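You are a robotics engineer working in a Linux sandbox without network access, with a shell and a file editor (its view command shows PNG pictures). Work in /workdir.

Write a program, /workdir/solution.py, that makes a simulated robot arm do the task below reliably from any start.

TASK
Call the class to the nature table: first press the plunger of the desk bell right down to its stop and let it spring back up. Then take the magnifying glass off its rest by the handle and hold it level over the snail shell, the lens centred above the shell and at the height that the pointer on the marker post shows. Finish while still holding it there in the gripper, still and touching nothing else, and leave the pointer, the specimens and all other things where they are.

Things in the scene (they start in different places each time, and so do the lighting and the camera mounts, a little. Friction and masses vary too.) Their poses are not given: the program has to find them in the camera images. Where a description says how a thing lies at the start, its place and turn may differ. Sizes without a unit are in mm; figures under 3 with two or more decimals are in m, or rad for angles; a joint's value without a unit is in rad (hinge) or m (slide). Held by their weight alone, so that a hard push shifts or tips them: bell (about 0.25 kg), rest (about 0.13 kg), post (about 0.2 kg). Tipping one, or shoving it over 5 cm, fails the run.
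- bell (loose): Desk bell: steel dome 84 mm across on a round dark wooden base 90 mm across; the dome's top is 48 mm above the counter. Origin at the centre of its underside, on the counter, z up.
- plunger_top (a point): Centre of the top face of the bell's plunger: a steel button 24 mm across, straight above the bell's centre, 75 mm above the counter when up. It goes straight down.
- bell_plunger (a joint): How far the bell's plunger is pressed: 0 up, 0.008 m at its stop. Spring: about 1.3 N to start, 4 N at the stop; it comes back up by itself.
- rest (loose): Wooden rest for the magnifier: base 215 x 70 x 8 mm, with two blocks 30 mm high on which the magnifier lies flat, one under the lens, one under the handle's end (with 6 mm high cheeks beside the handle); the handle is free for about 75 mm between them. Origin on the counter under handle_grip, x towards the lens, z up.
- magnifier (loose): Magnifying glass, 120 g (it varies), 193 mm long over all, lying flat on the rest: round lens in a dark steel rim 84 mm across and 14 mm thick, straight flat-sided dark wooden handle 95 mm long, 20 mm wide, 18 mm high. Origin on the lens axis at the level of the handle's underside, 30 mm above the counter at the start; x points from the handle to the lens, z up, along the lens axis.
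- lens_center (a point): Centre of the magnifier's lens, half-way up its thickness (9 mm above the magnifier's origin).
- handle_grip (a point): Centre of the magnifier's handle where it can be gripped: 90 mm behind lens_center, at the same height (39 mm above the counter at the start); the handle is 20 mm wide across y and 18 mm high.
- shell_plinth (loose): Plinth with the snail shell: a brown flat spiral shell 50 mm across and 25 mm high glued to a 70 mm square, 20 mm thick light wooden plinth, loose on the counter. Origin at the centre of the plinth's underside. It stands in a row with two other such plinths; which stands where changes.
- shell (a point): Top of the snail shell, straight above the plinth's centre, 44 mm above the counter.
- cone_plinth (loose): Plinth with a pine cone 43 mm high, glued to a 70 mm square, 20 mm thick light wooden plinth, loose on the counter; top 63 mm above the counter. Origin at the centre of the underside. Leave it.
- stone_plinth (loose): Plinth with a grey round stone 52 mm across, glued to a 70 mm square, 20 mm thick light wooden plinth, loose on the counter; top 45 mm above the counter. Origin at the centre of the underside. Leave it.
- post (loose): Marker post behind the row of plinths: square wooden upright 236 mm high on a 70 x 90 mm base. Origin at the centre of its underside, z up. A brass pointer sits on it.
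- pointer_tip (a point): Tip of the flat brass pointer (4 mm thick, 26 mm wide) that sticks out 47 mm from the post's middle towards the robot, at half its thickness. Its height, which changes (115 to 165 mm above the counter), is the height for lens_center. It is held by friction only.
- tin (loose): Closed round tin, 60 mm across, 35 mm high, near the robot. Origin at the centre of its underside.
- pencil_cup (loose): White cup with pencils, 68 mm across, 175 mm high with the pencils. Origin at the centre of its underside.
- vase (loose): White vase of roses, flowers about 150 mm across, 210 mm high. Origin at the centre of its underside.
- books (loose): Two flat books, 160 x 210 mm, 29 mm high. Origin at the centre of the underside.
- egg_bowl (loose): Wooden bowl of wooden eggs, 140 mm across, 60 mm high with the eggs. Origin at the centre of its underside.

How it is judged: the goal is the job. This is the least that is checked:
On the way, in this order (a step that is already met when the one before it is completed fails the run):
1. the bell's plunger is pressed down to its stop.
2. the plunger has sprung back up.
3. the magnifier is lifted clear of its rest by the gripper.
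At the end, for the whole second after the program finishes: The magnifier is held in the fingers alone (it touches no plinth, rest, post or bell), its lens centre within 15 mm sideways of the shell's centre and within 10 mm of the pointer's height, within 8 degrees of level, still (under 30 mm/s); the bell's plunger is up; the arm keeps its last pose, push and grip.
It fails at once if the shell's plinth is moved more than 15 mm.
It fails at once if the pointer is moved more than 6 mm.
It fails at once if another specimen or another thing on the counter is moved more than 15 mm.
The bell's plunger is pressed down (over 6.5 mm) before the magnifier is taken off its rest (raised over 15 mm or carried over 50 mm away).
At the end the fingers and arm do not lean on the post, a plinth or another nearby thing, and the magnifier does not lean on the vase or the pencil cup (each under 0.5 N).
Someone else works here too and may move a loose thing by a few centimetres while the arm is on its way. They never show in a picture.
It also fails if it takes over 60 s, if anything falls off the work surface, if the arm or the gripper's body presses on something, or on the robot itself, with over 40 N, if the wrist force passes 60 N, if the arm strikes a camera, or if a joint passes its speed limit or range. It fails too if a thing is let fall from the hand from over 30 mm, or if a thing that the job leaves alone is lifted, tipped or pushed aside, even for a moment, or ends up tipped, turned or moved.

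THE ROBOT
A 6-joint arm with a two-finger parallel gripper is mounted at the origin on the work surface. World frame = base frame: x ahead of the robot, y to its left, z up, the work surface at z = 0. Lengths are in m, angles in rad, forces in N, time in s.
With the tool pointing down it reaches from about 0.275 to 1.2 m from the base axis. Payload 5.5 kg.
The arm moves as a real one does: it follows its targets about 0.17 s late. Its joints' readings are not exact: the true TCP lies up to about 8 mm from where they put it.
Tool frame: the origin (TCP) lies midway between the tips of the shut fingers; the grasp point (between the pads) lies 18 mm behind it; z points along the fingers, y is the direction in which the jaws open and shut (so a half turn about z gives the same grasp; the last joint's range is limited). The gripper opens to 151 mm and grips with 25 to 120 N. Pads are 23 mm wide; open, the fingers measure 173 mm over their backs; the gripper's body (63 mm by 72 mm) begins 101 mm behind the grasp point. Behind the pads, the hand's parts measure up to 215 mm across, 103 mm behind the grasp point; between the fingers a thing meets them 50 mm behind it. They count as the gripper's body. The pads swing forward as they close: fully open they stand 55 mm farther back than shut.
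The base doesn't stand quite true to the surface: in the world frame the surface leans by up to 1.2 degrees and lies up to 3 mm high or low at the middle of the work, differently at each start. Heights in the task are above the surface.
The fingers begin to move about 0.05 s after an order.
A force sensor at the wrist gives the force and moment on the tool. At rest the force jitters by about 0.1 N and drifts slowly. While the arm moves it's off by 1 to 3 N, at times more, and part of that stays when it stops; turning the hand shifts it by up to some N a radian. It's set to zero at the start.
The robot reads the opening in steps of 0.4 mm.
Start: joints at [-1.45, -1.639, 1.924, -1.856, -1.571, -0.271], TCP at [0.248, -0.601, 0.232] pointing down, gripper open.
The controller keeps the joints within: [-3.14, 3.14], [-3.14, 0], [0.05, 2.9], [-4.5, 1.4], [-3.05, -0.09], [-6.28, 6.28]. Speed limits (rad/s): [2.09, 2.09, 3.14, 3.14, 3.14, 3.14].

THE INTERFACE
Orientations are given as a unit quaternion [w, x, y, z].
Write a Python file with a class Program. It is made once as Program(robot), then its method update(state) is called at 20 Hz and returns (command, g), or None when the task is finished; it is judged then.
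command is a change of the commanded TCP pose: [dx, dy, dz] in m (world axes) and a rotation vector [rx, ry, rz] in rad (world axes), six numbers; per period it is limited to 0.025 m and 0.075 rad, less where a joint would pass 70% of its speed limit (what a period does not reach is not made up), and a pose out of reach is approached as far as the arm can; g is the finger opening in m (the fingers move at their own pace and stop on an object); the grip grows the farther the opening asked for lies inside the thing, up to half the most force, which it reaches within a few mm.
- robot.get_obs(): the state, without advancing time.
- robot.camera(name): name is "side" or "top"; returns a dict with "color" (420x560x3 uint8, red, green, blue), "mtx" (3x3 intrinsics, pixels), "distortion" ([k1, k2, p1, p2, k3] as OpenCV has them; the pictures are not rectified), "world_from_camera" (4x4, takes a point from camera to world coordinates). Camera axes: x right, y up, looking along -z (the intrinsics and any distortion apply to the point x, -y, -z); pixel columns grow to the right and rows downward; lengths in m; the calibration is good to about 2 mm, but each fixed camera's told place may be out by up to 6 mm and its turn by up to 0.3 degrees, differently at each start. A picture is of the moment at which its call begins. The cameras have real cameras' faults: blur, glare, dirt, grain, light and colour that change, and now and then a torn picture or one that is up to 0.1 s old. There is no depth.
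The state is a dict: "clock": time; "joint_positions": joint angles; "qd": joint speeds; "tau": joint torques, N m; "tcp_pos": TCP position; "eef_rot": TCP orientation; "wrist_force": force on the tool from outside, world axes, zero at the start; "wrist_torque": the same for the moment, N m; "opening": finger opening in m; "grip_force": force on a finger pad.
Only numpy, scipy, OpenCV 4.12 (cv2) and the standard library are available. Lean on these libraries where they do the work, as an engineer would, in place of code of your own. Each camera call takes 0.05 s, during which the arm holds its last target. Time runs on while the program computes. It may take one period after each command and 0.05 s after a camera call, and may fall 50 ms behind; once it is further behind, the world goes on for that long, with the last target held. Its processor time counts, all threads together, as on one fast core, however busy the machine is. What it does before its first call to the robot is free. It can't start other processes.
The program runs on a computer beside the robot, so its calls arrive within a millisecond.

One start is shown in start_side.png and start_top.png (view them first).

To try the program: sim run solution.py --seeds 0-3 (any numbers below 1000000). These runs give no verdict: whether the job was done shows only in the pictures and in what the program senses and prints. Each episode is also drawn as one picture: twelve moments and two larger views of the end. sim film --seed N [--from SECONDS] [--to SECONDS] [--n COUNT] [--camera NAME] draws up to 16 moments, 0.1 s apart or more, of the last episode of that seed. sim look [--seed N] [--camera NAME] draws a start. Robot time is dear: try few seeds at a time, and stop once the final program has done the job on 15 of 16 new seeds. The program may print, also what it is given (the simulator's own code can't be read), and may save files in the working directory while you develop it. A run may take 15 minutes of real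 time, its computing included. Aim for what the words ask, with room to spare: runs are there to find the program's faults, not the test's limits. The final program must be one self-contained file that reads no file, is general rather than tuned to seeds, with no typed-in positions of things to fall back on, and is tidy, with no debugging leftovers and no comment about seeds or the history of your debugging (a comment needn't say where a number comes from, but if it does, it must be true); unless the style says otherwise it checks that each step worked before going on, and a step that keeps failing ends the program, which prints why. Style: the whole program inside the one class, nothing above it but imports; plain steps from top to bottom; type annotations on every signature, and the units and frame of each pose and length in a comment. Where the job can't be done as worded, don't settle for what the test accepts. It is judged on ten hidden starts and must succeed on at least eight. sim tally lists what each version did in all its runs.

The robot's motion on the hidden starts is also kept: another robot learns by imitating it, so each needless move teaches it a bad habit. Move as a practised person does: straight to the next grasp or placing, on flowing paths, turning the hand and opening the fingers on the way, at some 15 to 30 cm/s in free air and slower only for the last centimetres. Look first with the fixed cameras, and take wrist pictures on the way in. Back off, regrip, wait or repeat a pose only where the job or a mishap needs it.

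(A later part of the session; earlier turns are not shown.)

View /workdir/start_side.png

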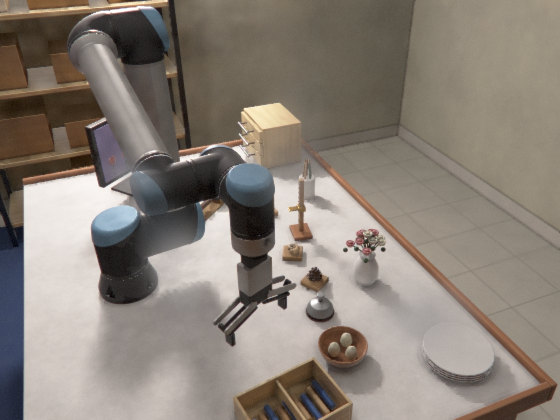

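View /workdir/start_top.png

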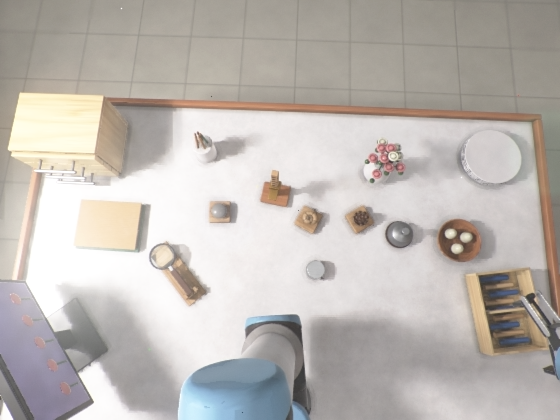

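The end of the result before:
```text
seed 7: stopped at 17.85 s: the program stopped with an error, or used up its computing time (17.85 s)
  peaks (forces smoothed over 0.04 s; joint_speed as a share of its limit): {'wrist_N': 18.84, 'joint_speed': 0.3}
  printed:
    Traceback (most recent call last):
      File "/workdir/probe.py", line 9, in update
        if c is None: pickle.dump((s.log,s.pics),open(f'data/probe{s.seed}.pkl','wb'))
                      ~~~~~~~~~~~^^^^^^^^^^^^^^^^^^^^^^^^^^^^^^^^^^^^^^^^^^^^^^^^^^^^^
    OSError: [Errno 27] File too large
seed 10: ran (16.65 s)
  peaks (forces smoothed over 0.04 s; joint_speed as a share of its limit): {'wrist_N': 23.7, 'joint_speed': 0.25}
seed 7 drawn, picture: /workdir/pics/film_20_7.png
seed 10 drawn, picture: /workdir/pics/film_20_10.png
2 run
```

```bash
cd /workdir; ls -la data/probe*; cat > t4.py <<'E'
import pickle,numpy as np,cv2
np.set_printoptions(precision=4,suppress=True,linewidth=200)
log,pics=pickle.load(open('data/probe10.pkl','rb'))
for st,p in log: print(f"{st['clock']:.2f}",(p*1e3).round(1),(st['tcp_pos']*1e3).round(1),st['wrist_force'].round(1),st['wrist_torque'].round(2),round(st['opening']*1e3,1),round(st['grip_force'],1))
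print([(i,p[0][0],p[3],round(p[1]['clock'],2)) for i,p in enumerate(pics)])
E
python3 t4.py
```

View /workdir/pics/film_20_10.png

View /workdir/pics/film_20_7.png

```text
-rw-r--r-- 1 agent agent 55239677 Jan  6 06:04 data/probe10.pkl
-rw-r--r-- 1 agent agent 67108864 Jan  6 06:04 data/probe7.pkl
0.00 [ 248.2 -600.8  232. ] [ 248.2 -600.8  232. ] [0. 0. 0.] [-0.  0.  0.] 150.9 0.0
0.15 [ 253.9 -592.1  228.3] [ 248.3 -600.7  232. ] [-0.4 -0.4  0.2] [-0.1   0.06 -0.01] 150.9 0.0
0.20 [ 259.6 -583.4  224.7] [ 249.  -599.7  231.6] [-1.3 -1.8  0.4] [-0.34  0.24 -0.01] 146.3 0.0
0.30 [ 271.  -566.1  217.3] [ 254.5 -591.4  228. ] [-0.8  0.   0.2] [-0.03  0.04 -0.  ] 134.4 0.0
0.35 [ 276.7 -557.5  213.6] [ 258.3 -585.8  225.6] [-2.5 -3.1  1.7] [-0.41  0.27 -0.01] 126.8 0.0
0.40 [ 282.4 -548.8  210. ] [ 263.7 -577.7  222.2] [-0.7 -1.2  0.5] [-0.09  0.04  0.01] 118.7 0.0
0.50 [ 293.8 -531.5  202.6] [ 274.7 -560.8  215. ] [0.8 0.6 1.1] [ 0.16 -0.07  0.  ] 100.0 0.0
0.55 [ 299.5 -522.8  198.9] [ 279.7 -553.4  211.9] [-2.1 -1.6  0.9] [-0.31  0.19  0.  ] 89.6 0.0
0.60 [ 305.2 -514.2  195.3] [ 285.9 -544.3  208.1] [-0.3 -0.1  0.5] [-0.03 -0.01  0.  ] 80.4 0.0
0.70 [ 316.6 -496.9  187.9] [ 297.4 -526.5  200.5] [ 1.5  1.  -1.6] [ 0.18 -0.07  0.01] 64.3 0.0
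0.75 [ 322.3 -488.2  184.2] [ 302.5 -518.9  197.3] [ 0.1 -1.6  0.4] [-0.3   0.18  0.01] 56.7 0.0
0.80 [ 328.  -479.5  180.6] [ 308.7 -509.8  193.4] [-1.  -0.2 -1.2] [-0.03 -0.   -0.  ] 48.6 0.0
0.90 [ 339.4 -462.2  173.2] [ 320.2 -491.9  185.8] [ 0.1  1.5 -0.9] [ 0.17 -0.05  0.  ] 32.6 0.0
0.95 [ 345.1 -453.6  169.5] [ 325.3 -484.3  182.6] [-0.6 -2.  -0.2] [-0.29  0.16  0.  ] 24.5 0.0
1.00 [ 350.8 -444.9  165.9] [ 331.5 -475.1  178.7] [ 0.5 -0.8 -0.6] [-0.02 -0.01  0.01] 16.5 0.0
1.10 [ 362.2 -427.6  158.5] [ 342.9 -457.3  171. ] [ 0.7  0.8 -1. ] [ 0.18 -0.04  0.  ] 1.1 0.0
1.15 [ 367.9 -418.9  154.8] [ 348.1 -449.7  167.9] [-1.1 -2.4  1.7] [-0.28  0.16  0.01] 0.0 0.0
1.20 [ 373.6 -410.3  151.2] [ 354.3 -440.5  164. ] [ 0.   0.5 -0.3] [-0.02 -0.01  0.01] 0.0 0.0
1.30 [ 385.  -392.9  143.8] [ 365.7 -422.7  156.3] [ 1.3  0.8 -0. ] [ 0.18 -0.02  0.01] -0.0 0.0
1.35 [ 390.7 -384.3  140.1] [ 370.9 -415.1  153.1] [-1.  -1.6  0.9] [-0.27  0.15  0.01] 0.0 0.0
1.40 [ 396.4 -375.6  136.5] [ 377.1 -405.9  149.3] [-0.8 -0.7 -0.1] [-0.01 -0.01  0.  ] 0.0 0.0
1.50 [ 406.5 -360.4  130. ] [ 388.5 -388.1  141.6] [ 0.5  0.5 -0.7] [ 0.2  -0.04  0.  ] -0.0 0.0
1.60 [ 406.5 -360.4  122. ] [ 398.4 -373.3  135.4] [ 0.7  1.2 -0.3] [ 0.34 -0.21  0.02] -0.0 0.0
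1.70 [ 406.5 -360.4  114. ] [ 403.9 -364.6  128.3] [0.8 0.7 0.4] [ 0.22 -0.09  0.01] -0.0 0.0
1.80 [ 406.5 -360.4  106. ] [ 405.7 -361.7  120.6] [0.3 0.4 0.1] [ 0.1  -0.01  0.  ] -0.0 0.0
1.90 [ 406.5 -360.4   98. ] [ 406.3 -360.8  112.7] [-0.1  0.9 -0.9] [0.06 0.01 0.  ] 0.0 0.0
2.00 [ 406.5 -360.4   95. ] [ 406.4 -360.5  104.8] [-0.4  0.2 -1.1] [ 0.02 -0.01  0.01] 0.0 0.0
2.05 [ 406.5 -360.4   95. ] [ 406.4 -360.4  101.4] [ 0.   0.3 -0.4] [ 0.01 -0.01  0.01] -0.0 0.0
2.10 [ 406.5 -360.4   95. ] [ 406.4 -360.3   98.8] [ 0.1  0.  -0.9] [ 0.01 -0.01  0.01] 0.0 0.0
2.15 [ 406.5 -360.4   95. ] [ 406.4 -360.3   97.1] [ 0.3 -0.1 -0.4] [ 0.01 -0.   -0.  ] 0.0 0.0
2.20 [ 406.5 -360.4   95. ] [ 406.4 -360.3   96.1] [ 0.1 -0.6 -0.2] [ 0.02 -0.01  0.01] 0.0 0.0
2.25 [ 406.5 -360.4   95. ] [ 406.4 -360.3   95.6] [ 0.1 -0.3 -0.1] [ 0.01 -0.01  0.01] 0.0 0.0
2.30 [ 406.5 -360.4   95. ] [ 406.4 -360.3   95.3] [-0.1 -0.5 -0.1] [ 0.   -0.01  0.01] 0.0 0.0
2.45 [ 406.5 -360.4   94.6] [ 406.5 -360.4   95. ] [ 0.  -0.3  0.1] [ 0.01 -0.    0.01] 0.0 0.0
2.50 [ 406.5 -360.4   94.2] [ 406.5 -360.4   95. ] [ 0.1 -0.2  0.3] [ 0.01 -0.01  0.01] -0.0 0.0
2.55 [ 406.5 -360.4   93.8] [ 406.5 -360.4   94.8] [ 0.1 -0.3  0.3] [ 0.01 -0.01  0.01] 0.0 0.0
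2.60 [ 406.5 -360.4   93.4] [ 406.5 -360.4   94.5] [ 0.  -0.3  0.2] [ 0.01 -0.01  0.01] -0.0 0.0
2.65 [ 406.5 -360.4   93. ] [ 406.5 -360.4   94.2] [ 0.2 -0.2  0. ] [ 0.01 -0.01  0.  ] 0.0 0.0
2.70 [ 406.5 -360.4   92.6] [ 406.5 -360.4   93.8] [ 0.1 -0.2  0.1] [ 0.01 -0.01  0.01] 0.0 0.0
2.75 [ 406.5 -360.4   92.2] [ 406.5 -360.4   93.5] [ 0.  -0.3 -0.3] [ 0.02 -0.01  0.01] 0.0 0.0
2.80 [ 406.5 -360.4   91.8] [ 406.5 -360.4   93.1] [ 0.1 -0.1 -0. ] [ 0.01 -0.    0.01] 0.0 0.0
2.85 [ 406.5 -360.4   91.4] [ 406.5 -360.4   92.7] [-0.1 -0.2  0.1] [ 0.01 -0.01  0.01] 0.0 0.0
2.90 [ 406.5 -360.4   91. ] [ 406.5 -360.4   92.3] [ 0.2 -0.3  0.1] [ 0.01 -0.01  0.01] 0.0 0.0
2.95 [ 406.5 -360.4   90.6] [ 406.5 -360.4   91.9] [ 0.  -0.1  0. ] [ 0.   -0.01  0.01] 0.0 0.0
3.00 [ 406.5 -360.4   90.2] [ 406.5 -360.4   91.5] [ 0.1 -0.  -0. ] [ 0.01 -0.01  0.01] -0.0 0.0
3.05 [ 406.5 -360.4   89.8] [ 406.5 -360.4   91.1] [-0.1 -0.  -0.2] [ 0.   -0.01  0.  ] 0.0 0.0
3.10 [ 406.5 -360.4   89.4] [ 406.5 -360.4   90.7] [-0.1 -0.3  0.1] [ 0.01 -0.01  0.01] 0.0 0.0
3.15 [ 406.5 -360.4   89. ] [ 406.5 -360.4   90.3] [-0.3 -0.4  0.2] [ 0.   -0.    0.01] 0.0 0.0
3.20 [ 406.5 -360.4   88.6] [ 406.5 -360.4   89.9] [-0.  -0.4  0.2] [ 0.01 -0.01  0.01] 0.0 0.0
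3.25 [ 406.5 -360.4   88.2] [ 406.5 -360.4   89.5] [-0.2 -0.2  0.2] [ 0.   -0.01  0.01] 0.0 0.0
3.30 [ 406.5 -360.4   87.8] [ 406.5 -360.4   89.1] [-0.3 -0.2  0.1] [-0.   -0.    0.01] 0.0 0.0
3.35 [ 406.5 -360.4   87.4] [ 406.5 -360.4   88.7] [-0.  -0.2 -0. ] [0.01 0.   0.  ] 0.0 0.0
3.40 [ 406.5 -360.4   87. ] [ 406.5 -360.4   88.3] [ 0.1 -0.1  0.1] [ 0. -0.  0.] 0.0 0.0
3.45 [ 406.5 -360.4   86.6] [ 406.5 -360.4   87.9] [ 0.  -0.3  0.1] [ 0. -0.  0.] 0.0 0.0
3.50 [ 406.5 -360.4   86.2] [ 406.5 -360.4   87.5] [-0.1 -0.2  0.1] [ 0.01 -0.    0.  ] 0.0 0.0
3.55 [ 406.5 -360.4   85.8] [ 406.5 -360.4   87.1] [ 0.1 -0.1 -0.1] [ 0.01 -0.01  0.01] 0.0 0.0
3.60 [ 406.5 -360.4   85.4] [ 406.5 -360.4   86.7] [ 0.1 -0.1 -0. ] [ 0.01 -0.01 -0.  ] 0.0 0.0
3.65 [ 406.5 -360.4   85. ] [ 406.5 -360.4   86.3] [ 0.3 -0.2  0.1] [ 0.01 -0.01  0.01] 0.0 0.0
3.70 [ 406.5 -360.4   84.6] [ 406.5 -360.4   85.9] [-0.1 -0.3  0.4] [0.01 0.   0.  ] -0.0 0.0
3.75 [ 406.5 -360.4   84.2] [ 406.5 -360.4   85.5] [ 0.2 -0.5  0.5] [ 0.   -0.01  0.01] 0.0 0.0
3.80 [ 406.5 -360.4   83.8] [ 406.5 -360.4   85.1] [ 0.1 -0.5  0.5] [0.01 0.   0.01] 0.0 0.0
3.85 [ 406.5 -360.4   83.4] [ 406.5 -360.4   84.7] [ 0.2 -0.5  0.3] [ 0.01 -0.    0.01] 0.0 0.0
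3.90 [ 406.5 -360.4   83. ] [ 406.5 -360.4   84.3] [ 0.1 -0.2  0.1] [ 0.   -0.    0.01] 0.0 0.0
3.95 [ 406.5 -360.4   82.6] [ 406.5 -360.4   83.9] [ 0.3 -0.1  0.1] [ 0.01 -0.    0.01] 0.0 0.0
4.00 [ 406.5 -360.4   82.2] [ 406.5 -360.4   83.5] [ 0.2 -0.  -0.1] [ 0.01 -0.01  0.01] 0.0 0.0
4.05 [ 406.5 -360.4   81.8] [ 406.5 -360.4   83.1] [ 0.2 -0.1 -0.2] [ 0.01 -0.01  0.  ] -0.0 0.0
4.10 [ 406.5 -360.4   81.4] [ 406.5 -360.4   82.7] [ 0.2  0.1 -0.1] [ 0.01 -0.01  0.  ] 0.0 0.0
4.15 [ 406.5 -360.4   81. ] [ 406.5 -360.4   82.3] [ 0.1 -0.1  0.1] [ 0.01 -0.01  0.01] 0.0 0.0
4.20 [ 406.5 -360.4   80.6] [ 406.5 -360.4   81.9] [-0.  -0.1  0. ] [ 0.01 -0.01  0.01] 0.0 0.0
4.25 [ 406.5 -360.4   80.2] [ 406.5 -360.4   81.5] [-0.1 -0.1  0. ] [ 0.01 -0.01  0.01] -0.0 0.0
4.30 [ 406.5 -360.4   79.8] [ 406.5 -360.4   81.1] [-0.2  0.   0.5] [0.01 0.   0.01] 0.0 0.1
4.35 [ 406.5 -360.4   79.4] [ 406.5 -360.4   80.7] [-0.5  0.4  1.2] [0.2  0.18 0.  ] 0.0 0.6
4.40 [ 406.5 -360.4   79. ] [ 406.5 -360.4   80.3] [-0.5  0.3  1.5] [0.21 0.2  0.01] 0.0 0.7
4.45 [ 406.5 -360.4   78.6] [ 406.5 -360.4   79.9] [-0.7  0.   1.6] [0.23 0.23 0.01] 0.0 0.8
4.50 [ 406.5 -360.4   78.2] [ 406.5 -360.4   79.5] [-0.9  0.2  1.7] [0.26 0.26 0.  ] 0.0 0.8
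4.55 [ 406.5 -360.4   77.8] [ 406.5 -360.4   79.1] [-0.8  0.2  1.9] [0.27 0.3  0.  ] 0.0 0.9
4.60 [ 406.5 -360.4   77.4] [ 406.5 -360.4   78.7] [-0.7  0.1  1.9] [0.29 0.32 0.01] 0.0 1.0
4.65 [ 406.5 -360.4   77. ] [ 406.5 -360.4   78.3] [-1.   0.1  2.1] [0.32 0.34 0.01] 0.0 1.0
4.70 [ 406.5 -360.4   76.6] [ 406.5 -360.4   78. ] [-1.1  0.2  2. ] [0.31 0.34 0.  ] 0.0 1.1
4.75 [ 406.5 -360.4   76.2] [ 406.5 -360.5   77.6] [-1.   0.5  2.2] [0.34 0.36 0.  ] 0.0 1.2
4.80 [ 406.5 -360.4   75.8] [ 406.5 -360.5   77.2] [-1.   0.4  2.4] [0.29 0.3  0.01] 0.0 1.2
4.85 [ 406.5 -360.4   75.4] [ 406.5 -360.5   76.8] [-0.9  0.6  2.8] [0.34 0.37 0.  ] 0.0 1.3
4.90 [ 406.5 -360.4   75. ] [ 406.5 -360.5   76.4] [-1.4  0.8  2.7] [0.36 0.4  0.01] 0.0 1.3
4.95 [ 406.5 -360.4   74.6] [ 406.5 -360.5   76. ] [-0.7  0.6  2.7] [ 0.31  0.32 -0.  ] 0.0 1.4
5.00 [ 406.5 -360.4   74.2] [ 406.5 -360.5   75.6] [-1.3  0.7  3. ] [0.37 0.41 0.01] 0.0 1.5
5.05 [ 406.5 -360.4   73.8] [ 406.5 -360.5   75.2] [-1.1  0.5  3.1] [0.37 0.42 0.  ] 0.0 1.5
5.10 [ 406.5 -360.4   73.4] [ 406.5 -360.5   74.8] [-1.3  0.7  3. ] [ 0.4   0.43 -0.  ] 0.0 1.6
5.15 [ 406.5 -360.4   73. ] [ 406.5 -360.5   74.4] [-1.6  0.6  3.3] [0.4  0.46 0.01] 0.0 1.7
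5.20 [ 406.5 -360.4   72.6] [ 406.5 -360.5   74. ] [-1.4  0.9  3.4] [0.39 0.42 0.  ] 0.0 1.7
5.25 [ 406.5 -360.4   72.2] [ 406.5 -360.5   73.6] [-1.4  0.8  3.6] [0.42 0.46 0.  ] 0.0 1.8
5.30 [ 406.5 -360.4   71.8] [ 406.5 -360.5   73.2] [-1.2  0.5  3.8] [0.42 0.48 0.01] 0.0 1.9
5.35 [ 406.5 -360.4   71.4] [ 406.5 -360.5   72.9] [-1.8  1.4  6.7] [0.66 0.75 0.  ] 0.0 3.7
5.40 [ 406.5 -360.4   71. ] [ 406.6 -360.7   72.7] [-1.7  2.4 12.6] [1.11 0.79 0.01] 0.0 6.3
5.45 [ 406.5 -360.4   71. ] [ 406.8 -361.    72.6] [-2.3  3.3 16.7] [1.46 0.97 0.  ] 0.0 8.5
5.50 [ 406.5 -360.4   71. ] [ 406.9 -361.2   72.5] [-2.5  4.  20. ] [1.7  1.09 0.01] 0.0 10.1
5.55 [ 406.5 -360.4   71. ] [ 407.  -361.3   72.4] [-2.9  4.3 21.5] [1.82 1.14 0.01] 0.0 10.8
5.60 [ 406.5 -360.4   71. ] [ 407.1 -361.4   72.4] [-2.9  4.5 22.5] [1.88 1.17 0.01] 0.0 11.2
5.65 [ 406.5 -360.4   71. ] [ 407.1 -361.5   72.4] [-3.   4.5 22.8] [1.92 1.19 0.01] 0.0 11.4
5.70 [ 406.5 -360.4   71. ] [ 407.1 -361.5   72.4] [-3.1  4.6 22.8] [1.93 1.2  0.01] 0.0 11.4
5.85 [ 406.5 -360.4   76. ] [ 407.1 -361.5   72.4] [-2.8  4.2 22.6] [1.84 1.09 0.01] 0.0 11.4
5.90 [ 406.5 -360.4   81. ] [ 407.1 -361.3   72.9] [ 2.3 -1.6  3.7] [-0.6  -0.86  0.  ] 0.0 2.0
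5.95 [ 406.5 -360.4   86. ] [ 406.8 -360.9   74.5] [ 0.7 -0.9  1.8] [-0.37 -0.28  0.  ] 0.0 1.6
6.00 [ 406.5 -360.4   91. ] [ 406.6 -360.7   77.4] [ 0.2 -0.4  1.9] [-0.32 -0.28  0.01] 0.0 1.1
6.05 [ 406.5 -360.4   96. ] [ 406.6 -360.6   81.3] [ 0.4 -0.3  0.4] [-0.12 -0.15  0.  ] 0.0 0.1
6.10 [ 406.5 -360.4  101. ] [ 406.5 -360.4   85.6] [-0.9 -0.5 -0.1] [ 0.02 -0.01  0.01] 0.0 0.0
6.15 [ 406.5 -360.4  106. ] [ 406.5 -360.4   90.3] [-0.1 -1.2 -0.6] [ 0.01 -0.01  0.01] 0.0 0.0
6.20 [ 406.5 -360.4  111. ] [ 406.5 -360.4   95.1] [-0.7 -0.9 -0.6] [ 0.01 -0.02  0.01] 0.0 0.0
6.25 [ 406.5 -360.4  116. ] [ 406.5 -360.5  100.1] [ 0.5 -0.6 -0.3] [ 0.01 -0.02 -0.  ] 0.0 0.0
6.30 [ 406.5 -360.4  121. ] [ 406.5 -360.5  105. ] [-0.1 -0.7 -0.8] [ 0.   -0.01  0.01] -0.0 0.0
6.35 [ 406.5 -360.4  126. ] [ 406.5 -360.5  110. ] [ 0.3 -0.2 -0.8] [ 0.01 -0.01  0.  ] 0.0 0.0
6.40 [ 406.5 -360.4  130. ] [ 406.5 -360.5  115. ] [-0.2 -0.3 -0.2] [ 0.01 -0.    0.  ] -0.0 0.0
6.45 [ 408.9 -349.7  129.8] [ 406.5 -360.5  119.8] [-0.4 -1.3  0.9] [-0.13  0.04  0.01] 0.0 0.0
6.55 [ 413.7 -328.2  129.5] [ 407.7 -356.1  126.6] [-0.9 -1.5  0.4] [-0.21  0.06  0.02] 14.2 0.0
6.60 [ 416.1 -317.5  129.3] [ 409.  -350.6  128.2] [-1.3 -3.6  1. ] [-0.56  0.12  0.01] 22.2 0.0
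6.70 [ 420.9 -296.   129. ] [ 413.1 -332.2  129.1] [ 0.8 -0.5  0.6] [0.11 0.01 0.01] 38.3 0.0
6.75 [ 423.3 -285.3  128.8] [ 415.3 -323.   129.2] [-0.8 -2.  -0.1] [-0.35  0.06  0.01] 46.3 0.0
6.85 [ 428.2 -263.8  128.5] [ 420.1 -301.3  129.1] [-0.4  0.7  0.7] [ 0.16 -0.01  0.01] 50.2 0.0
6.90 [ 430.6 -253.1  128.3] [ 422.4 -291.5  129. ] [-1.  -2.4  0.5] [-0.31  0.04  0.01] 50.2 0.0
7.00 [ 435.4 -231.6  127.9] [ 427.3 -269.3  128.6] [-0.1  1.2 -0.6] [0.17 0.01 0.01] 50.2 0.0
7.05 [ 437.8 -220.9  127.8] [ 429.6 -259.4  128.5] [ 0.6 -1.6  0.2] [-0.3   0.04  0.01] 50.2 0.0
7.15 [ 442.6 -199.4  127.4] [ 434.6 -237.2  128.1] [ 0.6  0.1 -1.4] [ 0.15 -0.    0.01] 50.2 0.0
7.20 [ 445.  -188.7  127.3] [ 436.8 -227.2  127.9] [-0.3 -2.7 -0.9] [-0.29  0.04  0.01] 50.2 0.0
7.30 [ 449.9 -167.2  126.9] [ 441.8 -205.   127.5] [-0.3 -0.5 -0.6] [0.15 0.01 0.01] 50.2 0.0
7.35 [ 452.3 -156.5  126.7] [ 444.1 -195.   127.4] [-0.6 -2.2  0.3] [-0.29  0.04  0.01] 50.2 0.0
7.45 [ 457.1 -135.   126.4] [ 449.  -172.8  127. ] [-0.4  1.3 -0.8] [0.13 0.01 0.  ] 50.2 0.0
7.50 [ 459.5 -124.3  126.2] [ 451.3 -162.8  126.9] [-0.4 -1.2  0.9] [-0.28  0.03  0.01] 50.2 0.0
7.60 [ 464.3 -102.9  125.9] [ 456.3 -140.7  126.5] [-0.1  0.4  0.6] [ 0.13  0.01 -0.  ] 50.2 0.0
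7.65 [466.7 -92.1 125.7] [ 458.6 -130.7  126.4] [ 0.4 -2.4  0. ] [-0.27  0.04  0.01] 50.2 0.0
7.75 [471.5 -70.7 125.4] [ 463.5 -108.5  126. ] [ 0.2 -0.8  0.8] [0.12 0.01 0.01] 50.2 0.0
7.80 [474.  -59.9 125.2] [465.8 -98.5 125.8] [-0.1 -1.6  0.4] [-0.26  0.02  0.01] 50.2 0.0
7.90 [478.8 -38.5 124.9] [470.7 -76.4 125.5] [-0.5 -0.3 -0.7] [0.11 0.01 0.  ] 50.2 0.0
7.95 [481.2 -27.7 124.7] [473.  -66.3 125.3] [-1.1 -3.   0.4] [-0.25  0.03  0.01] 50.2 0.0
8.05 [486.   -6.3 124.3] [478.  -44.2 125. ] [-0.2 -0.4 -0.4] [0.11 0.01 0.02] 50.2 0.0
8.10 [488.4   4.5 124.2] [480.2 -34.2 124.8] [-0.7 -0.9  0.7] [-0.25  0.02  0.01] 50.2 0.0
8.20 [493.2  25.9 123.8] [485.2 -12.  124.5] [-1.2  1.2  0.4] [ 0.11 -0.    0.02] 50.2 0.0
8.25 [495.7  36.7 123.7] [487.4  -2.  124.3] [-1.6 -1.5  0.7] [-0.24  0.04  0.01] 50.2 0.0
8.35 [500.5  58.1 123.3] [492.4  20.1 124. ] [-0.6 -0.1  0.5] [ 0.1  -0.02  0.01] 50.2 0.0
8.40 [502.9  68.8 123.1] [494.7  30.1 123.8] [-1.2 -1.2  0.3] [-0.23  0.04  0.01] 50.2 0.0
8.50 [507.7  90.3 122.8] [499.6  52.3 123.5] [ 0.8 -0.6 -0.2] [ 0.1  -0.02  0.01] 50.2 0.0
8.55 [510.1 101.  122.6] [501.9  62.3 123.3] [-0.5 -2.  -0.7] [-0.23  0.05  0.01] 50.2 0.0
8.65 [514.9 122.5 122.3] [506.9  84.4 123. ] [-0.8  0.1  1. ] [ 0.09 -0.02  0.01] 50.2 0.0
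8.70 [517.3 133.2 122.1] [509.1  94.5 122.8] [-1.2 -1.7  0.4] [-0.22  0.04  0.01] 50.2 0.0
8.80 [522.2 154.7 121.8] [514.1 116.6 122.5] [-0.5 -0.7 -1.2] [ 0.1  -0.04  0.01] 50.2 0.0
8.85 [524.6 165.4 121.6] [516.3 126.7 122.3] [-1.3 -1.2 -1. ] [-0.22  0.05  0.01] 50.2 0.0
8.95 [529.4 186.9 121.3] [521.3 148.8 122. ] [-1.1 -0.  -0.8] [ 0.1  -0.04  0.01] 50.2 0.0
9.00 [531.8 197.6 121.1] [523.5 158.8 121.8] [-1.1 -0.9 -0. ] [-0.23  0.04  0.01] 50.2 0.0
9.10 [536.6 219.1 120.8] [528.6 181.  121.5] [ 0.1 -0.   0.1] [ 0.11 -0.04  0.01] 50.2 0.0
9.15 [539.  229.8 120.6] [530.8 191.  121.3] [ 0.  -0.6  0.5] [-0.22  0.05  0.01] 50.2 0.0
9.25 [543.9 251.3 120.2] [535.8 213.2 121. ] [ 0.2 -0.4  0.4] [ 0.1  -0.05  0.01] 50.2 0.0
9.30 [546.3 262.  120.1] [538.  223.2 120.8] [-0.4 -2.2 -0.8] [-0.21  0.05  0.01] 50.2 0.0
9.40 [547.2 266.1 120. ] [543.  245.3 120.5] [-0.1  1.4  0.4] [ 0.42 -0.12  0.01] 50.2 0.0
9.50 [547.2 266.1 112. ] [545.7 258.3 120.2] [-0.2  0.3  0.3] [ 0.3  -0.04  0.02] 50.2 0.0
9.60 [547.2 266.1 104. ] [546.9 263.7 116.8] [-0.2  0.4  0.1] [ 0.13 -0.01  0.  ] 50.2 0.0
9.70 [547.2 266.1  96. ] [547.2 265.4 110.2] [-0.5 -0.2 -0.4] [0.05 0.01 0.01] 50.2 0.0
9.80 [547.2 266.1  88. ] [547.2 265.9 102.6] [-0.9 -1.  -0.1] [0.03 0.02 0.01] 50.2 0.0
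9.90 [547.2 266.1  80. ] [547.2 266.   94.7] [ 0.  -0.  -0.5] [ 0.03  0.01 -0.  ] 50.2 0.0
10.00 [547.2 266.1  72. ] [547.2 266.1  86.7] [-1.1  0.  -1.1] [0.02 0.   0.  ] 50.2 0.0
10.10 [547.2 266.1  64. ] [547.2 266.1  78.7] [-0.8 -0.6 -0.5] [0.02 0.02 0.  ] 50.2 0.0
10.20 [547.2 266.1  60. ] [547.2 266.1  70.8] [-0.2 -0.3 -0.7] [ 0.03 -0.    0.  ] 50.2 0.0
10.25 [547.2 266.1  60. ] [547.2 266.1  67.3] [-0.6 -1.   0.2] [ 0.05 -0.03  0.01] 50.2 0.0
10.30 [547.2 266.1  60. ] [547.1 266.1  64.4] [-0.2 -0.3 -0.2] [ 0.03 -0.02  0.  ] 50.2 0.0
10.35 [547.2 266.1  60. ] [547.  266.1  62.4] [ 0.1 -0.3 -0.9] [ 0.03 -0.01 -0.  ] 50.2 0.0
10.40 [547.2 266.1  60. ] [547.  266.1  61.3] [ 0.3 -0.1 -0.3] [ 0.03 -0.02 -0.  ] 50.2 0.0
10.45 [547.2 266.1  60. ] [547.1 266.1  60.7] [ 0.1 -0.5 -0.5] [ 0.03 -0.03  0.  ] 50.2 0.0
10.50 [547.2 266.1  60. ] [547.1 266.1  60.4] [-0.  -0.3 -0.3] [ 0.04 -0.03 -0.  ] 50.2 0.0
10.70 [547.2 266.1  55. ] [547.2 266.1  60. ] [-0.3 -0.2  0.1] [ 0.02 -0.   -0.  ] 50.2 0.0
10.80 [547.2 266.1  50. ] [547.3 266.1  58. ] [-0.2 -0.4  0.7] [0.03 0.01 0.01] 50.2 0.0
10.90 [547.2 266.1  45. ] [547.3 266.1  53.9] [-0.5 -0.1 -0.2] [0.02 0.   0.01] 50.2 0.0
11.00 [547.2 266.1  40. ] [547.2 266.1  49.1] [-0.1  0.5 -0.8] [0.02 0.01 0.  ] 50.2 0.0
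11.10 [547.2 266.1  35. ] [547.2 266.1  44.2] [-0.3 -0.   0.2] [0.02 0.   0.  ] 50.2 0.0
11.20 [547.2 266.1  30. ] [547.2 266.1  39.2] [-0.2 -0.2 -0.3] [0.03 0.   0.01] 50.2 0.0
11.30 [547.2 266.1  26. ] [547.2 266.1  34.2] [-0.  -0.6 -0.5] [ 0.03 -0.    0.01] 50.2 0.0
11.35 [547.2 266.1  26. ] [547.2 266.1  31.9] [ 0.  -0.3  0.7] [ 0.05 -0.05  0.01] 50.2 0.0
11.40 [547.2 266.1  26. ] [547.2 266.1  29.6] [-0.  -0.1 -0.4] [ 0.04 -0.02  0.01] 50.2 0.0
11.45 [547.2 266.1  26. ] [547.1 266.1  28. ] [ 0.1 -0.2 -0.8] [ 0.03 -0.01  0.01] 50.2 0.0
11.50 [547.2 266.1  26. ] [547.1 266.1  27.1] [-0.1 -0.4 -0.1] [ 0.03 -0.01  0.01] 50.2 0.0
11.55 [547.2 266.1  26. ] [547.1 266.1  26.6] [ 0.1  0.  -0.2] [ 0.04 -0.02  0.01] 50.2 0.0
11.60 [547.2 266.1  26. ] [547.1 266.1  26.3] [ 0.1 -0.3  0.1] [ 0.03 -0.02  0.01] 50.2 0.0
11.75 [547.2 266.1  26. ] [547.2 266.1  26. ] [-0.  -0.3  0.1] [ 0.04 -0.02  0.  ] 50.2 0.0
11.80 [547.2 266.1  26. ] [547.2 266.1  26. ] [ 0.1 -0.2 -0. ] [ 0.05 -0.03  0.01] 43.7 0.0
11.85 [547.2 266.1  26. ] [547.2 266.1  26. ] [-0.  -0.3  0. ] [ 0.04 -0.02  0.01] 35.6 0.0
11.90 [547.2 266.1  26. ] [547.2 266.1  26. ] [-0.1 -0.7  0.3] [ 0.25 -0.17  0.02] 27.6 0.9
11.95 [547.2 266.1  26. ] [547.3 266.2  26.1] [-2.2 -3.8  8.8] [-0.59  0.44  0.19] 19.9 12.7
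12.00 [547.2 266.1  26. ] [547.8 266.3  26.5] [-0.7  0.2  6.3] [0.29 0.24 0.02] 17.6 59.5
12.05 [547.2 266.1  26. ] [547.8 266.3  26.5] [-0.   0.4  6.4] [0.33 0.01 0.04] 17.6 59.5
12.10 [547.2 266.1  26. ] [547.8 266.3  26.5] [-0.   0.4  6.4] [0.34 0.01 0.04] 17.6 59.5
12.15 [547.2 266.1  26. ] [547.8 266.3  26.5] [0.  0.5 6.5] [0.34 0.01 0.04] 17.6 59.5
12.20 [547.2 266.1  26. ] [547.8 266.3  26.5] [-0.1  0.4  6.4] [0.34 0.01 0.04] 17.6 59.5
12.25 [547.2 266.1  26. ] [547.8 266.3  26.5] [-0.1  0.5  6.6] [0.34 0.01 0.04] 17.6 59.5
12.30 [547.2 266.1  26. ] [547.8 266.3  26.5] [-0.   0.4  6.4] [0.35 0.01 0.04] 17.6 59.5
12.35 [547.2 266.1  26. ] [547.8 266.3  26.5] [0.1 0.5 6.5] [0.34 0.   0.04] 17.6 59.5
12.40 [547.2 266.1  26. ] [547.8 266.3  26.5] [-0.   0.4  6.5] [0.34 0.01 0.03] 17.6 59.5
12.45 [547.2 266.1  26. ] [547.8 266.3  26.5] [-0.1  0.4  6.5] [0.35 0.01 0.04] 17.6 59.5
12.50 [547.2 266.1  26. ] [547.8 266.3  26.5] [-0.   0.5  6.6] [0.34 0.01 0.03] 17.6 59.5
12.70 [544.2 267.6  35.4] [547.8 266.3  26.6] [1.5 0.6 4.4] [ 0.41 -0.53  0.04] 17.6 59.3
12.80 [541.2 269.2  44.8] [545.6 266.7  29.9] [ 0.9  0.  -1.8] [ 0.09 -0.    0.01] 17.6 59.5
12.90 [538.2 270.7  54.3] [543.3 267.9  37.4] [ 0.8  0.4 -0.9] [ 0.1  -0.01  0.  ] 17.6 59.5
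13.00 [535.2 272.2  63.7] [540.6 269.4  46.3] [ 0.7  0.  -1.1] [ 0.12 -0.    0.01] 17.6 59.5
13.10 [532.2 273.7  73.1] [537.7 270.9  55.6] [-0.1 -0.1 -0.9] [ 0.12 -0.    0.01] 17.6 59.5
13.20 [529.2 275.3  82.5] [534.7 272.5  65. ] [-0.5  0.3 -0.7] [0.11 0.   0.01] 17.6 59.5
13.30 [526.2 276.8  91.9] [531.7 274.   74.4] [ 0.3 -0.4 -0.5] [0.12 0.   0.  ] 17.6 59.5
13.40 [523.2 278.3 101.3] [528.7 275.5  83.8] [-0.3  0.2 -0.7] [0.11 0.   0.01] 17.6 59.5
13.50 [520.5 279.7 110. ] [525.7 277.   93.2] [ 0.1  0.2 -0.3] [0.11 0.02 0.01] 17.6 59.5
13.55 [520.5 279.7 110. ] [524.2 277.8  97.8] [ 0.2 -0.5 -1.6] [0.04 0.07 0.01] 17.6 59.5
13.60 [520.5 279.7 110. ] [522.9 278.5 102.3] [-0.2 -0.7 -0.2] [0.11 0.11 0.01] 17.6 59.5
13.65 [520.5 279.7 110. ] [522.  279.1 105.6] [-0.3 -0.2 -0.3] [0.11 0.08 0.  ] 17.6 59.5
13.70 [520.5 279.7 110. ] [521.4 279.4 107.6] [-0.3  0.1 -0.9] [0.1  0.07 0.01] 17.6 59.5
13.75 [520.5 279.7 110. ] [521.  279.5 108.7] [-0.1  0.1 -1. ] [0.08 0.07 0.01] 17.6 59.5
13.80 [520.5 279.7 110. ] [520.7 279.6 109.3] [-0.1 -0.4 -1.3] [0.08 0.07 0.  ] 17.6 59.5
13.95 [520.2 272.2 110.6] [520.4 279.6 109.8] [ 0.1  0.5 -1.5] [0.22 0.04 0.01] 17.6 59.5
14.05 [519.8 257.3 111.7] [520.2 276.4 110.1] [-0.3  1.2 -1.9] [0.31 0.03 0.01] 17.6 59.5
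14.10 [519.5 249.8 112.2] [520.1 272.6 110.4] [ 0.1  1.8 -1.8] [0.51 0.03 0.01] 17.6 59.5
14.20 [519.1 234.9 113.3] [519.8 259.9 111.3] [-0.1 -0.5 -1.5] [0.08 0.03 0.  ] 17.6 59.5
14.25 [518.8 227.4 113.9] [519.6 253.5 111.8] [ 0.5  0.9 -2. ] [0.33 0.04 0.01] 17.6 59.5
14.35 [518.4 212.4 115. ] [519.2 238.5 112.9] [-0.1  0.  -1.2] [0.02 0.03 0.  ] 17.6 59.5
14.40 [518.1 205.  115.5] [519.  231.6 113.5] [-1.2  1.5 -1.7] [0.3  0.04 0.01] 17.6 59.5
14.50 [517.7 190.  116.6] [518.5 216.2 114.6] [-0.1 -0.6 -2. ] [0.01 0.03 0.  ] 17.6 59.5
14.55 [517.4 182.5 117.2] [518.3 209.2 115.1] [-0.9  0.9 -1.9] [0.3  0.05 0.01] 17.6 59.5
14.65 [517.  167.6 118.3] [517.8 193.8 116.3] [ 0.  -0.3 -1.7] [0.   0.03 0.01] 17.6 59.5
14.70 [516.7 160.1 118.9] [517.6 186.8 116.8] [-0.3  1.4 -2.2] [0.29 0.05 0.01] 17.6 59.5
14.80 [516.3 145.2 120. ] [517.1 171.4 117.9] [-0.4 -0.4 -2.8] [0.01 0.02 0.  ] 17.6 59.5
14.85 [516.2 144.8 120. ] [516.9 164.5 118.4] [-0.1  0.7 -2.1] [0.14 0.06 0.02] 17.6 59.5
14.90 [516.2 144.8 120. ] [516.7 157.3 119. ] [ 0.4 -1.3 -2.1] [-0.27  0.04 -0.  ] 17.6 59.5
14.95 [516.2 144.8 120. ] [516.5 152.1 119.4] [ 0.2 -1.4 -1.5] [-0.24  0.05  0.  ] 17.6 59.5
15.00 [516.2 144.8 120. ] [516.4 148.9 119.6] [ 0.1 -1.3 -1.8] [-0.14  0.04  0.01] 17.6 59.5
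15.05 [516.2 144.8 120. ] [516.3 147.  119.7] [ 0.2 -0.6 -1.3] [-0.06  0.03  0.  ] 17.6 59.5
15.10 [516.2 144.8 120. ] [516.2 146.  119.8] [ 0.4 -0.5 -1.6] [-0.01  0.05  0.  ] 17.6 59.5
15.15 [516.2 144.8 120. ] [516.2 145.5 119.8] [ 0.3 -0.5 -1.5] [0.03 0.04 0.  ] 17.6 59.5
15.20 [516.2 144.8 120. ] [516.1 145.2 119.9] [-0.  -0.1 -1.4] [0.04 0.04 0.01] 17.6 59.5
15.25 [516.2 144.8 120. ] [516.1 145.  119.9] [-0.1 -0.  -1.5] [0.06 0.04 0.01] 17.6 59.5
[(0, 't', 'start', 0.0), (1, 's', 'start', 0.05), (2, 's', 'tobell', 0.2), (3, 't', 'tobell', 0.4), (4, 's', 'tobell', 0.6), (5, 't', 'tobell', 0.8), (6, 's', 'tobell', 1.0), (7, 't', 'tobell', 1.2), (8, 's', 'tobell', 1.4), (9, 's', 'tobell', 1.5), (10, 't', 'tobell', 1.6), (11, 's', 'tobell', 1.7), (12, 't', 'tobell', 1.8), (13, 's', 'tobell', 1.9), (14, 't', 'tobell', 2.3), (15, 's', 'tobell', 2.35), (16, 't', 'press', 5.7), (17, 's', 'press', 5.75), (18, 's', 'tomag', 6.45), (19, 't', 'tomag', 6.6), (20, 's', 'tomag', 6.75), (21, 't', 'tomag', 6.9), (22, 's', 'tomag', 7.05), (23, 't', 'tomag', 7.2), (24, 's', 'tomag', 7.35), (25, 't', 'tomag', 7.5), (26, 's', 'tomag', 7.65), (27, 't', 'tomag', 7.8), (28, 's', 'tomag', 7.95), (29, 't', 'tomag', 8.1), (30, 's', 'tomag', 8.25), (31, 't', 'tomag', 8.4), (32, 's', 'tomag', 8.55), (33, 't', 'tomag', 8.7), (34, 's', 'tomag', 8.85), (35, 't', 'tomag', 9.0), (36, 's', 'tomag', 9.15), (37, 't', 'tomag', 9.3), (38, 's', 'tomag', 9.4), (39, 't', 'tomag', 9.5), (40, 's', 'tomag', 9.6), (41, 't', 'tomag', 9.7), (42, 's', 'tomag', 9.8), (43, 't', 'tomag', 9.9), (44, 's', 'tomag', 10.0), (45, 't', 'tomag', 10.1), (46, 't', 'tomag', 10.5), (47, 's', 'tomag', 10.55), (48, 's', 'tomag', 10.6), (49, 't', 'tomag', 10.7), (50, 's', 'tomag', 10.8), (51, 't', 'tomag', 10.9), (52, 's', 'tomag', 11.0), (53, 't', 'tomag', 11.1), (54, 's', 'tomag', 11.2), (55, 't', 'tomag', 11.6), (56, 's', 'tomag', 11.65), (57, 't', 'grip', 12.5), (58, 's', 'grip', 12.55), (59, 's', 'lift', 12.6), (60, 't', 'lift',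 12.7), (61, 's', 'lift', 12.8), (62, 't', 'lift', 12.9), (63, 's', 'lift', 13.0), (64, 't', 'lift', 13.1), (65, 's', 'lift', 13.2), (66, 't', 'lift', 13.3), (67, 's', 'lift', 13.4), (68, 't', 'lift', 13.8), (69, 's', 'lift', 13.85), (70, 's', 'carry', 13.95), (71, 't', 'carry', 14.1), (72, 's', 'carry', 14.25), (73, 't', 'carry', 14.4), (74, 's', 'carry', 14.55), (75, 't', 'carry', 14.7), (76, 't', 'carry', 15.25), (77, 's', 'carry', 15.3)]
```

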